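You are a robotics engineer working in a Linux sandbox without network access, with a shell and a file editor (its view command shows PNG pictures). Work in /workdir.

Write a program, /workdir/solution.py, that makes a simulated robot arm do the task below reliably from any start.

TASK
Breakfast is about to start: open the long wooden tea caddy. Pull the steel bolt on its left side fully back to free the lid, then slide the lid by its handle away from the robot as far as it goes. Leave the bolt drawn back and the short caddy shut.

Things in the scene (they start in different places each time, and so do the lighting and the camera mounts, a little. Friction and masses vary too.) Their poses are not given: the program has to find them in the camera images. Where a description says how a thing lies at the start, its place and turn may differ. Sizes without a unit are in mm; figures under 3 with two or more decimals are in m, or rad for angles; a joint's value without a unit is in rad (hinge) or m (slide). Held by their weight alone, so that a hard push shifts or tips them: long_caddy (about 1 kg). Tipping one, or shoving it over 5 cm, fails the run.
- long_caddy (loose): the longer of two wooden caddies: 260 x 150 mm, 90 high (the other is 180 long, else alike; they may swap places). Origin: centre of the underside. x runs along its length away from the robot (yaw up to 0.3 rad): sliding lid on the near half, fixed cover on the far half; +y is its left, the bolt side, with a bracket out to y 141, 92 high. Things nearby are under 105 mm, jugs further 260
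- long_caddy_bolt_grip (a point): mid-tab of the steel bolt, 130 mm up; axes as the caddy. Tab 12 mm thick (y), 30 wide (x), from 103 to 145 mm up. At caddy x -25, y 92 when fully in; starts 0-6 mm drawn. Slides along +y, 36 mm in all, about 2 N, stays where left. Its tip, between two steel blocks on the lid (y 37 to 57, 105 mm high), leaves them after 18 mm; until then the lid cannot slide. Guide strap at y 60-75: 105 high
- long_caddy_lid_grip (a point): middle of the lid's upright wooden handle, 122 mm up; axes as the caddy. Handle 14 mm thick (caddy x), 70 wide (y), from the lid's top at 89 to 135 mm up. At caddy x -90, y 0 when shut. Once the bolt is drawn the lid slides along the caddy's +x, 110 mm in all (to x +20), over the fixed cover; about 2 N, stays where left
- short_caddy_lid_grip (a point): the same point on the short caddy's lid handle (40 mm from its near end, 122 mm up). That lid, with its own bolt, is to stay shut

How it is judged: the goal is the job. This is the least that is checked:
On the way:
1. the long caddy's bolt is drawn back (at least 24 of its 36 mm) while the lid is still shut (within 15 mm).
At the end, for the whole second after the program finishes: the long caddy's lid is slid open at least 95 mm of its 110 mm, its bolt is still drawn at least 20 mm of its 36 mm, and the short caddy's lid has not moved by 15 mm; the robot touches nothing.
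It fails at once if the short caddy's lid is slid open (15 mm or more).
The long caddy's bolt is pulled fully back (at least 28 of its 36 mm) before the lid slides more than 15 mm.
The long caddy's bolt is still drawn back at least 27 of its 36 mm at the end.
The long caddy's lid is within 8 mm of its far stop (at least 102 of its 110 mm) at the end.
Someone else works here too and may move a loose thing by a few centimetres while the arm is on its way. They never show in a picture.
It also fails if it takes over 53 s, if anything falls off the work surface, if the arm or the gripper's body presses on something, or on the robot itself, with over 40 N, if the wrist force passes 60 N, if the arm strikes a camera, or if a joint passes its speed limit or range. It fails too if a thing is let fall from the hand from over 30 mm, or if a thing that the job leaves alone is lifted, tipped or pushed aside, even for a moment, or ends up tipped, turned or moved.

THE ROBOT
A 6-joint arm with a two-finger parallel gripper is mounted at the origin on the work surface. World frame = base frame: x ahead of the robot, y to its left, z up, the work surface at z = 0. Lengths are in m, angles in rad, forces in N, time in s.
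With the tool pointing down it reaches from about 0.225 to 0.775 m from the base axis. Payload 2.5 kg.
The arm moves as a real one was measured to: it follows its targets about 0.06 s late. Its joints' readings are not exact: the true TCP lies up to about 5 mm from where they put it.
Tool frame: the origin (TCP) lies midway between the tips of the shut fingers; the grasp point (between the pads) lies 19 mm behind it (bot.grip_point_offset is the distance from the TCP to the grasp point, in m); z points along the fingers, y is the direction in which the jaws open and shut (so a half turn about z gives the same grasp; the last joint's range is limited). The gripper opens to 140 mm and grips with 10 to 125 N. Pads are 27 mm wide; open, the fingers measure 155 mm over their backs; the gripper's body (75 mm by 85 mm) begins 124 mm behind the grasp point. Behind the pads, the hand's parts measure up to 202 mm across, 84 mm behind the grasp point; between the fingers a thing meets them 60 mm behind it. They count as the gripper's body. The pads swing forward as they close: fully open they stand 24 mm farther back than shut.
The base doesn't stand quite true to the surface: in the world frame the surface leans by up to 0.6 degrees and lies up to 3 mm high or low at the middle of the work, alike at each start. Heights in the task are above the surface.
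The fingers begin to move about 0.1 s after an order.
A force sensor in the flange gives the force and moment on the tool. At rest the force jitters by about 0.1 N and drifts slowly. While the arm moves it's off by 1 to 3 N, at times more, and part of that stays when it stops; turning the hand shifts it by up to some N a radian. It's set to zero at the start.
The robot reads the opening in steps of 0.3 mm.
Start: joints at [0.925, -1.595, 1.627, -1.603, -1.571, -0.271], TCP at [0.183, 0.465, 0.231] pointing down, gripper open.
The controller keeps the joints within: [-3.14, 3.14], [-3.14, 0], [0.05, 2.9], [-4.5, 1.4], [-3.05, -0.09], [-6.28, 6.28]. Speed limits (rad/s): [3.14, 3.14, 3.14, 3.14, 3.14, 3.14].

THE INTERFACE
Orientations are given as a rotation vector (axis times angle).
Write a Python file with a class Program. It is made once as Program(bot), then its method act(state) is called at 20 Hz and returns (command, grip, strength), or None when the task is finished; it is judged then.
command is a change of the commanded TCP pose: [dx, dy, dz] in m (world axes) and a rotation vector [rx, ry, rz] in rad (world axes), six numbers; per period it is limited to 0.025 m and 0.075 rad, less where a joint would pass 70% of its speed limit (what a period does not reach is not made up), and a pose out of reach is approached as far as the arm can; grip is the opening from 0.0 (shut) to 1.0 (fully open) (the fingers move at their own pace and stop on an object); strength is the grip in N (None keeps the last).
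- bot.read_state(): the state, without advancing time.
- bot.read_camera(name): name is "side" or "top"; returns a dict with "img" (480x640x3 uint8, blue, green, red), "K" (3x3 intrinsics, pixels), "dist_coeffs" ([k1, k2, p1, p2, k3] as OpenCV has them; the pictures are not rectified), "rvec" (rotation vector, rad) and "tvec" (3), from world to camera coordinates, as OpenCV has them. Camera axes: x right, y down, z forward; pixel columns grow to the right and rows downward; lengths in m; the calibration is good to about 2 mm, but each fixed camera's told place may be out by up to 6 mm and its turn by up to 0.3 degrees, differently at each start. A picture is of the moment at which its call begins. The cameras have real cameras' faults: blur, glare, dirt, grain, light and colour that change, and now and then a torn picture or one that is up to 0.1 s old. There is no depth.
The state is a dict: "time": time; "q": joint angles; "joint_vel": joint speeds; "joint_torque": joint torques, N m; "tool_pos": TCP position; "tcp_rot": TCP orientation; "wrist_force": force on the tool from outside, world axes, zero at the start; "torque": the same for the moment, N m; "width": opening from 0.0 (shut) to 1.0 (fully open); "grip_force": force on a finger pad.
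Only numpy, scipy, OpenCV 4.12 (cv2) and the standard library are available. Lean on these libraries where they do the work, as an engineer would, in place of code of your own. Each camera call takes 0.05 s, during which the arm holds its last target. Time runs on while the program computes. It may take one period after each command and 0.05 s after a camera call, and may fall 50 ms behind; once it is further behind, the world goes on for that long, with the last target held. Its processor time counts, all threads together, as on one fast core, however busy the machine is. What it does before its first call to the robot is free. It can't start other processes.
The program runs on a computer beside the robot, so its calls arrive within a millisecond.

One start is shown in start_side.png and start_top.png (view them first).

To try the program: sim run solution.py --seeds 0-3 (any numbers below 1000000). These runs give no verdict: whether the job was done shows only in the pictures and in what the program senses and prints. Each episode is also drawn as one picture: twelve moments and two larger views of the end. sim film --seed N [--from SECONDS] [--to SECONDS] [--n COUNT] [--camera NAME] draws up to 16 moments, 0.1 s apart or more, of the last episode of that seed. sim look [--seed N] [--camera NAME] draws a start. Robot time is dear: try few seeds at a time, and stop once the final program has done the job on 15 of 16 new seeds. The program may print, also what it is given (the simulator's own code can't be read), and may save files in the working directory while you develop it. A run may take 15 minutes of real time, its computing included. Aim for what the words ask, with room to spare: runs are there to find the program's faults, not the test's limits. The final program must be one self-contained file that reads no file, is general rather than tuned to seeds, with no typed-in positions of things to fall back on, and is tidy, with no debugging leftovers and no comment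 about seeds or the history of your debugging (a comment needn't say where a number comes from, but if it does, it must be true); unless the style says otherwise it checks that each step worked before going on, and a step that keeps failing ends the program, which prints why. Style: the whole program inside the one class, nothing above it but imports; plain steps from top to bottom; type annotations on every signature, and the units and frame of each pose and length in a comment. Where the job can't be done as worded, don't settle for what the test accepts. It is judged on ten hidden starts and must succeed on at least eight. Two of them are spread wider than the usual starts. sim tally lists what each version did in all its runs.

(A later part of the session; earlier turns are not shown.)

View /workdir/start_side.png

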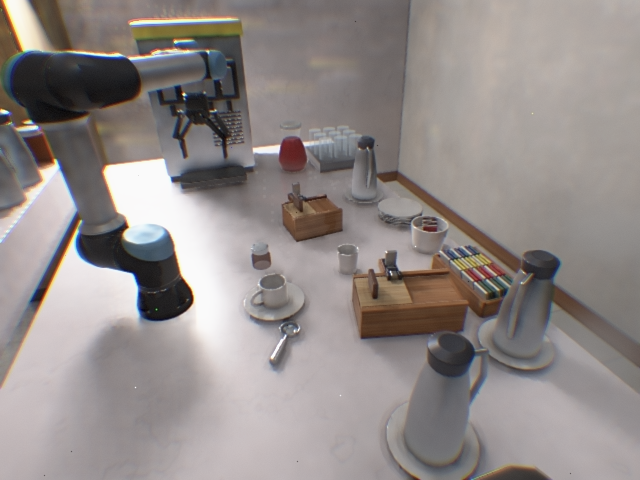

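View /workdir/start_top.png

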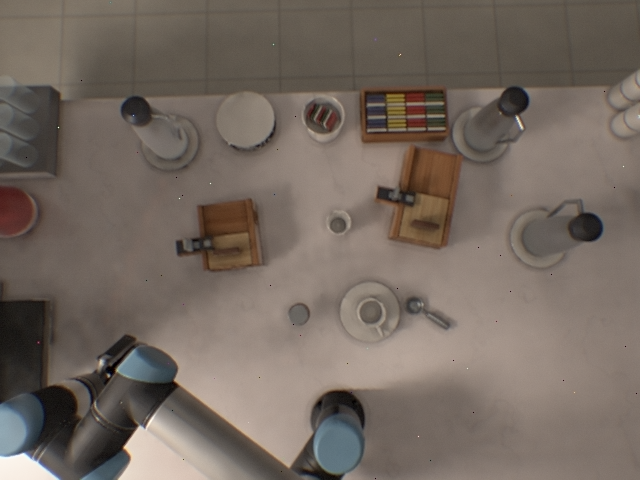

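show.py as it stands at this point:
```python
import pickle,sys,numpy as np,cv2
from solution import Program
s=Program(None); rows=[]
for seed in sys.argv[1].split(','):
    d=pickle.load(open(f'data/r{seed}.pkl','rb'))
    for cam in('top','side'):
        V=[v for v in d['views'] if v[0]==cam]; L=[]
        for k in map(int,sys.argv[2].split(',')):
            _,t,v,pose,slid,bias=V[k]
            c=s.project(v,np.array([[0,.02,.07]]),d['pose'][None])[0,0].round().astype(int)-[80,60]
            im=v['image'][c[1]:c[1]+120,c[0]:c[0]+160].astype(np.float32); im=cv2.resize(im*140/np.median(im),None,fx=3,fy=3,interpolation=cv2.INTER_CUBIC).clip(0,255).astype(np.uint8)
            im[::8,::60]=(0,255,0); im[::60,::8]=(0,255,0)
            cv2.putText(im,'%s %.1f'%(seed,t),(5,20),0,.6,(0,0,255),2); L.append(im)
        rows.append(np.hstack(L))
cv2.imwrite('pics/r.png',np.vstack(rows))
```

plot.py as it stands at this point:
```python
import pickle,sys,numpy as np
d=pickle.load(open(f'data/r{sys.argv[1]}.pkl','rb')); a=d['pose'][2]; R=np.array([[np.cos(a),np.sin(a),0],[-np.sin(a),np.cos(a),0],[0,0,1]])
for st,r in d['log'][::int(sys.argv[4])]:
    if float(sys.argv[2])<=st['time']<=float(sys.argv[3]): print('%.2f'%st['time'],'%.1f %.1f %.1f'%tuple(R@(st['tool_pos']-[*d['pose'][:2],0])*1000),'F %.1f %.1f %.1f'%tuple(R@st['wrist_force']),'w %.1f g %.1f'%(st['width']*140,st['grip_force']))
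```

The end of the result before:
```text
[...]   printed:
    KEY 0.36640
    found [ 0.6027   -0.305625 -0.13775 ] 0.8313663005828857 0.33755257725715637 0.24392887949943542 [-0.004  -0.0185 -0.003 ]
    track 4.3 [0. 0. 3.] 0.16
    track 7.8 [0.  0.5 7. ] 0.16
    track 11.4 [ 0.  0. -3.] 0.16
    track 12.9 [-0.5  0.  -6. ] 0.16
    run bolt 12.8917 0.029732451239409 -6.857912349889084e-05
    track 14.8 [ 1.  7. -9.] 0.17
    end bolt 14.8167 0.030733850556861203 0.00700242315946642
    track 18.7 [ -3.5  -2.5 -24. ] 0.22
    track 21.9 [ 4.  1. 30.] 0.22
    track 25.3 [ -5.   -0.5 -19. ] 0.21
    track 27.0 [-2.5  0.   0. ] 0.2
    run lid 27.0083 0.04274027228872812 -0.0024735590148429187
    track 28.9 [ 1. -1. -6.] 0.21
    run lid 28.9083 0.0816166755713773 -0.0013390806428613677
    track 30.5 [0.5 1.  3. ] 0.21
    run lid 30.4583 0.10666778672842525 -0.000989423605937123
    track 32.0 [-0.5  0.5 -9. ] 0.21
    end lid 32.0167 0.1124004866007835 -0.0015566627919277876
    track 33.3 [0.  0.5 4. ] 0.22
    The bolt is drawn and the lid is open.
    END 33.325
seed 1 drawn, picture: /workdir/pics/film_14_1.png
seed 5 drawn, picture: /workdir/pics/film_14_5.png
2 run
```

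```bash
cd /workdir; python3 show.py 1,5 0,5,6,-1; python3 plot.py 5 10 15.8 1; echo; python3 plot.py 1 13 15.6 2; echo; python3 plot.py 5 30.5 33 1; tail -c 600 out.txt
```

View /workdir/pics/r.png

```text
10.04 -21.2 88.8 118.0 F 3.3 -1.1 0.2 w 40.0 g 0.0
10.09 -21.2 88.8 118.0 F 3.4 -1.1 0.1 w 38.6 g 0.0
10.14 -21.2 88.8 118.0 F 3.6 -1.2 -0.2 w 37.0 g 0.0
10.19 -21.2 88.8 118.0 F 3.6 -1.2 -0.0 w 35.6 g 0.0
10.24 -21.2 88.8 118.0 F 3.2 -1.1 0.1 w 34.0 g 0.0
10.29 -21.2 88.8 118.0 F 3.3 -1.3 0.1 w 32.6 g 0.0
10.34 -21.3 88.8 118.0 F 3.6 -1.2 0.3 w 31.0 g 0.0
10.39 -21.2 88.8 118.0 F 3.5 -1.2 0.3 w 29.6 g 0.0
10.44 -21.3 88.8 118.0 F 3.6 -1.2 0.1 w 27.9 g 0.0
10.49 -21.3 88.8 118.0 F 3.3 -1.1 0.1 w 26.6 g 0.0
10.54 -21.2 88.8 118.0 F 3.5 -1.0 0.3 w 24.9 g 0.0
10.59 -21.2 88.8 118.0 F 3.4 -1.2 -0.0 w 23.6 g 0.0
10.64 -21.2 88.8 118.0 F 3.3 -1.2 -0.1 w 21.9 g 0.0
10.69 -21.2 88.8 118.0 F 3.5 -1.0 0.1 w 20.5 g 0.0
10.74 -21.2 88.8 118.0 F 3.3 -1.2 -0.0 w 19.2 g 0.0
10.79 -21.2 88.8 118.0 F 3.8 -1.2 0.1 w 17.5 g 0.0
10.84 -21.2 88.8 118.0 F 3.5 -1.4 0.2 w 16.2 g 0.0
10.89 -21.3 88.8 118.0 F 3.4 -1.4 0.2 w 14.5 g 0.0
10.94 -21.2 88.8 118.0 F 3.6 -1.1 -0.0 w 13.2 g 0.3
10.99 -21.2 88.9 118.1 F 3.5 -0.7 0.6 w 11.8 g 6.3
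11.04 -21.2 88.8 118.1 F 4.1 -0.6 1.2 w 11.0 g 23.9
11.09 -21.1 88.8 118.1 F 4.0 -0.9 0.9 w 11.0 g 24.4
11.14 -21.1 88.8 118.1 F 4.1 -0.7 1.1 w 11.0 g 24.4
11.19 -21.1 88.8 118.1 F 4.2 -0.8 1.1 w 11.0 g 24.4
11.24 -21.1 88.8 118.1 F 4.4 -0.6 0.8 w 11.0 g 24.4
11.29 -21.1 88.8 118.1 F 3.9 -0.8 1.4 w 11.0 g 24.4
11.34 -21.1 88.8 118.1 F 4.2 -0.9 1.0 w 11.0 g 24.4
11.39 -21.1 88.8 118.1 F 4.2 -0.7 1.1 w 11.0 g 24.4
11.74 -21.1 88.8 118.1 F 4.0 -0.6 1.1 w 11.0 g 24.4
11.79 -21.1 88.8 118.1 F 3.1 -0.6 2.3 w 11.0 g 24.5
11.84 -21.1 88.8 118.1 F 3.4 -0.3 3.0 w 11.0 g 24.6
11.89 -21.1 88.8 118.1 F 3.1 -0.6 3.3 w 11.0 g 24.6
11.94 -21.1 88.8 118.1 F 3.0 -0.3 3.3 w 11.0 g 24.6
11.99 -21.1 88.8 118.1 F 3.0 -0.4 3.8 w 11.0 g 24.6
12.04 -21.1 89.1 118.1 F 3.5 -3.6 2.4 w 11.0 g 24.6
12.09 -21.1 90.2 118.0 F 4.6 -2.7 3.3 w 11.0 g 24.6
12.14 -21.1 92.1 118.0 F 3.7 -2.7 4.4 w 11.0 g 24.7
12.19 -21.2 94.1 118.0 F 4.3 -2.5 4.6 w 11.0 g 24.7
12.24 -21.2 96.1 118.1 F 4.1 -2.8 4.9 w 11.0 g 24.7
12.29 -21.3 98.1 118.1 F 2.8 -3.2 4.6 w 11.0 g 24.7
12.34 -21.3 100.1 118.1 F 2.5 -2.8 4.7 w 11.0 g 24.7
12.39 -21.4 102.1 118.1 F 4.4 -3.3 4.7 w 11.0 g 24.7
12.44 -21.5 104.1 118.1 F 3.9 -3.0 4.4 w 11.0 g 24.8
12.49 -21.5 106.1 118.1 F 3.2 -2.4 5.3 w 11.0 g 24.8
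12.54 -21.6 108.1 118.1 F 3.1 -3.5 4.7 w 11.0 g 24.8
12.59 -21.6 110.1 118.1 F 3.2 -3.3 6.1 w 11.0 g 24.8
12.64 -21.7 112.1 118.1 F 3.7 -3.8 5.4 w 11.0 g 24.8
12.69 -21.7 114.1 118.2 F 3.3 -3.1 5.0 w 11.0 g 24.8
12.74 -21.8 116.1 118.2 F 3.1 -1.8 5.1 w 11.0 g 24.8
12.79 -21.8 117.9 118.2 F 2.8 -1.6 6.0 w 11.0 g 24.8
12.84 -21.9 118.4 118.2 F 2.4 -2.2 5.5 w 11.0 g 24.8
12.89 -21.8 118.5 118.2 F 2.9 -2.3 5.7 w 11.0 g 24.8
13.37 -21.9 118.5 118.2 F 3.2 -2.1 5.6 w 11.0 g 24.8
13.42 -21.9 118.5 118.2 F 2.9 -2.2 5.5 w 11.0 g 24.8
13.47 -21.9 118.5 118.2 F 3.3 -2.4 5.5 w 11.0 g 24.8
13.52 -21.9 118.5 118.2 F 3.0 -2.1 5.3 w 11.0 g 24.8
13.57 -21.9 118.5 118.2 F 3.0 -2.1 5.2 w 11.0 g 24.8
13.62 -21.9 118.5 118.2 F 3.1 -2.2 4.8 w 11.0 g 24.8
13.67 -21.9 118.5 118.2 F 3.2 -2.9 4.7 w 11.0 g 24.7
13.72 -21.9 118.8 118.2 F 3.1 -3.0 4.4 w 11.0 g 24.7
13.77 -21.9 119.1 118.2 F 3.4 -2.8 4.4 w 11.0 g 24.7
13.82 -21.9 119.5 118.2 F 3.7 -2.4 4.5 w 11.0 g 24.7
13.87 -21.9 119.9 118.2 F 4.4 -3.4 4.1 w 11.0 g 24.7
13.92 -21.9 120.2 118.2 F 4.2 -3.1 4.6 w 11.0 g 24.7
13.97 -21.9 120.6 118.2 F 4.0 -3.3 5.4 w 11.0 g 24.7
14.02 -21.9 121.0 118.2 F 4.4 -3.3 5.4 w 11.0 g 24.7
14.07 -21.9 121.4 118.2 F 4.0 -3.9 4.6 w 11.0 g 24.7
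14.12 -21.9 121.8 118.2 F 3.8 -3.1 5.1 w 11.0 g 24.7
14.17 -21.9 122.2 118.2 F 3.6 -3.2 4.8 w 11.0 g 24.7
14.22 -21.9 122.6 118.2 F 3.7 -3.2 4.9 w 11.0 g 24.7
14.27 -21.9 123.0 118.2 F 4.3 -3.2 4.5 w 11.0 g 24.7
14.32 -22.0 123.4 118.2 F 4.2 -3.4 4.4 w 11.0 g 24.7
14.37 -22.0 123.7 118.2 F 3.8 -3.4 4.1 w 11.0 g 24.8
14.42 -22.0 124.1 118.2 F 4.2 -3.5 4.6 w 11.0 g 24.8
14.47 -22.0 124.5 118.2 F 3.9 -3.7 4.4 w 11.0 g 24.8
14.52 -22.0 124.9 118.2 F 3.4 -3.0 5.0 w 11.0 g 24.8
14.57 -22.0 125.3 118.2 F 3.5 -3.1 4.6 w 11.0 g 24.8
14.62 -22.0 125.7 118.2 F 3.7 -3.0 4.9 w 11.0 g 24.8
14.67 -22.0 126.1 118.2 F 3.6 -3.3 4.7 w 11.0 g 24.8
14.72 -22.0 126.4 118.2 F 3.7 -3.4 5.0 w 11.0 g 24.8
14.77 -22.0 126.5 118.2 F 3.4 -3.7 5.3 w 11.0 g 24.8
14.82 -22.0 126.6 118.2 F 3.4 -3.8 5.0 w 11.0 g 24.8
15.17 -22.0 126.5 118.2 F 3.5 -3.7 5.3 w 11.0 g 24.8
15.22 -22.0 126.6 118.2 F 3.4 -3.8 5.2 w 11.0 g 24.8
15.27 -22.2 126.8 117.9 F 3.1 -0.8 -0.3 w 20.8 g 0.0
15.32 -22.4 127.0 117.7 F 3.6 -0.9 -0.0 w 33.2 g 0.0
15.37 -22.4 127.0 117.7 F 4.0 -0.9 -0.1 w 45.8 g 0.0
15.42 -22.4 127.0 117.6 F 3.8 -0.9 -0.3 w 58.4 g 0.0
15.47 -22.4 127.0 117.6 F 3.5 -0.7 -0.1 w 69.0 g 0.0
15.52 -22.4 127.0 117.6 F 3.3 -1.0 -0.1 w 69.9 g 0.0
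15.57 -22.5 127.1 118.0 F 3.8 -0.8 -2.5 w 69.9 g 0.0
15.62 -22.8 127.2 121.0 F 3.0 -0.0 -4.5 w 69.9 g 0.0
15.67 -23.0 127.2 129.0 F 4.1 -2.4 -3.7 w 69.9 g 0.0
15.72 -22.8 127.2 141.6 F 4.2 -0.2 -3.2 w 69.9 g 0.0
15.77 -22.5 127.0 156.3 F 3.4 -1.1 -0.9 w 69.9 g 0.0

13.37 -24.6 108.5 118.1 F -4.6 -0.3 6.2 w 10.7 g 26.5
13.47 -24.6 108.6 118.1 F -4.6 -0.5 5.7 w 10.7 g 26.5
13.57 -24.6 108.6 118.1 F -4.7 -0.5 5.5 w 10.7 g 26.4
13.67 -24.6 108.9 118.1 F -3.9 -1.0 5.4 w 10.7 g 26.4
13.77 -24.6 109.6 118.1 F -3.7 -0.6 4.6 w 10.7 g 26.4
13.87 -24.6 110.4 118.1 F -3.6 -0.3 4.7 w 10.7 g 26.4
13.97 -24.6 111.2 118.1 F -4.6 -0.2 5.0 w 10.7 g 26.4
14.07 -24.6 111.9 118.1 F -4.5 -0.9 6.0 w 10.7 g 26.5
14.17 -24.6 112.7 118.1 F -3.8 -0.9 6.4 w 10.7 g 26.5
14.27 -24.6 113.5 118.1 F -3.9 -0.9 5.7 w 10.7 g 26.5
14.37 -24.6 114.3 118.1 F -4.7 -0.7 5.5 w 10.7 g 26.5
14.47 -24.6 115.0 118.1 F -4.5 -0.7 4.3 w 10.7 g 26.4
14.57 -24.5 115.8 118.1 F -4.4 -1.3 4.4 w 10.7 g 26.4
14.67 -24.5 116.5 118.1 F -3.6 -1.5 4.9 w 10.7 g 26.4
14.77 -24.5 117.3 118.1 F -3.5 -1.6 5.0 w 10.7 g 26.4
14.87 -24.5 117.7 118.1 F -3.8 -1.3 5.0 w 10.7 g 26.4
15.32 -24.5 117.8 118.1 F -3.4 -1.1 5.4 w 10.7 g 26.4
15.42 -24.6 118.2 117.7 F -3.5 0.7 0.0 w 20.8 g 0.0
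15.52 -24.7 118.4 117.5 F -3.4 0.5 -0.1 w 45.8 g 0.0

30.92 23.0 2.5 108.0 F -0.2 1.8 8.4 w 12.9 g 25.2
30.97 23.0 2.5 108.0 F -0.1 1.7 8.2 w 12.9 g 25.2
31.02 23.0 2.5 108.0 F 0.1 1.6 8.4 w 12.9 g 25.2
31.07 23.0 2.5 108.0 F -0.2 1.3 8.7 w 12.9 g 25.2
31.12 23.0 2.5 108.0 F -0.5 1.8 8.4 w 12.9 g 25.2
31.17 23.0 2.5 108.0 F -0.3 1.6 8.7 w 12.9 g 25.2
31.22 23.1 2.5 108.0 F -1.4 1.6 9.1 w 12.9 g 25.3
31.27 23.3 2.5 108.0 F -1.6 1.0 9.3 w 12.9 g 25.3
31.32 23.7 2.5 108.0 F -1.3 1.2 9.3 w 12.9 g 25.3
31.37 24.0 2.5 108.0 F -1.0 1.2 9.2 w 12.9 g 25.3
31.42 24.4 2.5 108.0 F -1.5 2.0 8.3 w 12.9 g 25.2
31.47 24.8 2.5 108.0 F -1.4 1.2 8.1 w 12.9 g 25.2
31.52 25.2 2.5 108.0 F -1.5 1.1 8.9 w 12.9 g 25.2
31.57 25.6 2.5 108.0 F -1.9 0.8 9.1 w 12.9 g 25.2
31.62 26.0 2.6 108.0 F -2.1 0.8 8.3 w 12.9 g 25.2
31.67 26.3 2.6 108.0 F -2.1 0.6 8.2 w 12.9 g 25.2
31.72 26.7 2.6 108.0 F -1.8 1.3 8.9 w 12.9 g 25.3
31.77 27.1 2.6 108.0 F -1.9 0.6 8.8 w 12.9 g 25.3
31.82 27.5 2.6 108.0 F -1.9 1.1 9.2 w 12.9 g 25.3
31.87 27.9 2.6 108.0 F -2.7 1.1 9.7 w 12.9 g 25.4
31.92 28.1 2.5 108.0 F -2.7 -0.1 9.2 w 12.9 g 25.3
31.97 28.2 2.4 108.0 F -2.7 0.6 9.5 w 12.9 g 25.3
32.02 28.2 2.4 108.0 F -2.9 0.4 9.2 w 12.9 g 25.3
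32.42 28.2 2.4 108.0 F -2.7 0.0 8.7 w 12.9 g 25.3
32.48 28.2 2.4 108.0 F -3.0 0.1 9.0 w 12.9 g 25.3
32.52 28.1 2.5 107.6 F -0.3 -1.2 -0.0 w 22.7 g 0.0
32.58 28.0 2.5 107.2 F 0.1 -1.2 0.4 w 35.3 g 0.0
32.62 28.0 2.5 107.2 F -0.1 -1.2 0.4 w 47.7 g 0.0
32.67 28.0 2.5 107.1 F -0.2 -1.1 0.7 w 60.3 g 0.0
32.73 28.0 2.5 107.1 F 0.4 -1.1 0.2 w 69.3 g 0.0
32.77 28.0 2.5 107.1 F 0.0 -0.8 0.5 w 69.9 g 0.0
32.83 27.8 2.6 107.5 F 0.4 -1.5 -1.9 w 69.9 g 0.0
32.88 27.5 2.7 110.9 F -0.4 -0.9 -5.0 w 69.9 g 0.0
32.92 27.3 2.8 120.1 F -0.1 -0.4 -5.6 w 69.9 g 0.0
32.98 27.5 2.7 134.6 F 0.8 -0.6 -0.3 w 69.9 g 0.0
9. ] 0.21
    track 27.0 [-2.5  0.   0. ] 0.2
    run lid 27.0083 0.04274027228872812 -0.0024735590148429187
    track 28.9 [ 1. -1. -6.] 0.21
    run lid 28.9083 0.0816166755713773 -0.0013390806428613677
    track 30.5 [0.5 1.  3. ] 0.21
    run lid 30.4583 0.10666778672842525 -0.000989423605937123
    track 32.0 [-0.5  0.5 -9. ] 0.21
    end lid 32.0167 0.1124004866007835 -0.0015566627919277876
    track 33.3 [0.  0.5 4. ] 0.22
    The bolt is drawn and the lid is open.
    END 33.325
seed 1 drawn, picture: /workdir/pics/film_14_1.png
seed 5 drawn, picture: /workdir/pics/film_14_5.png
2 run
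```

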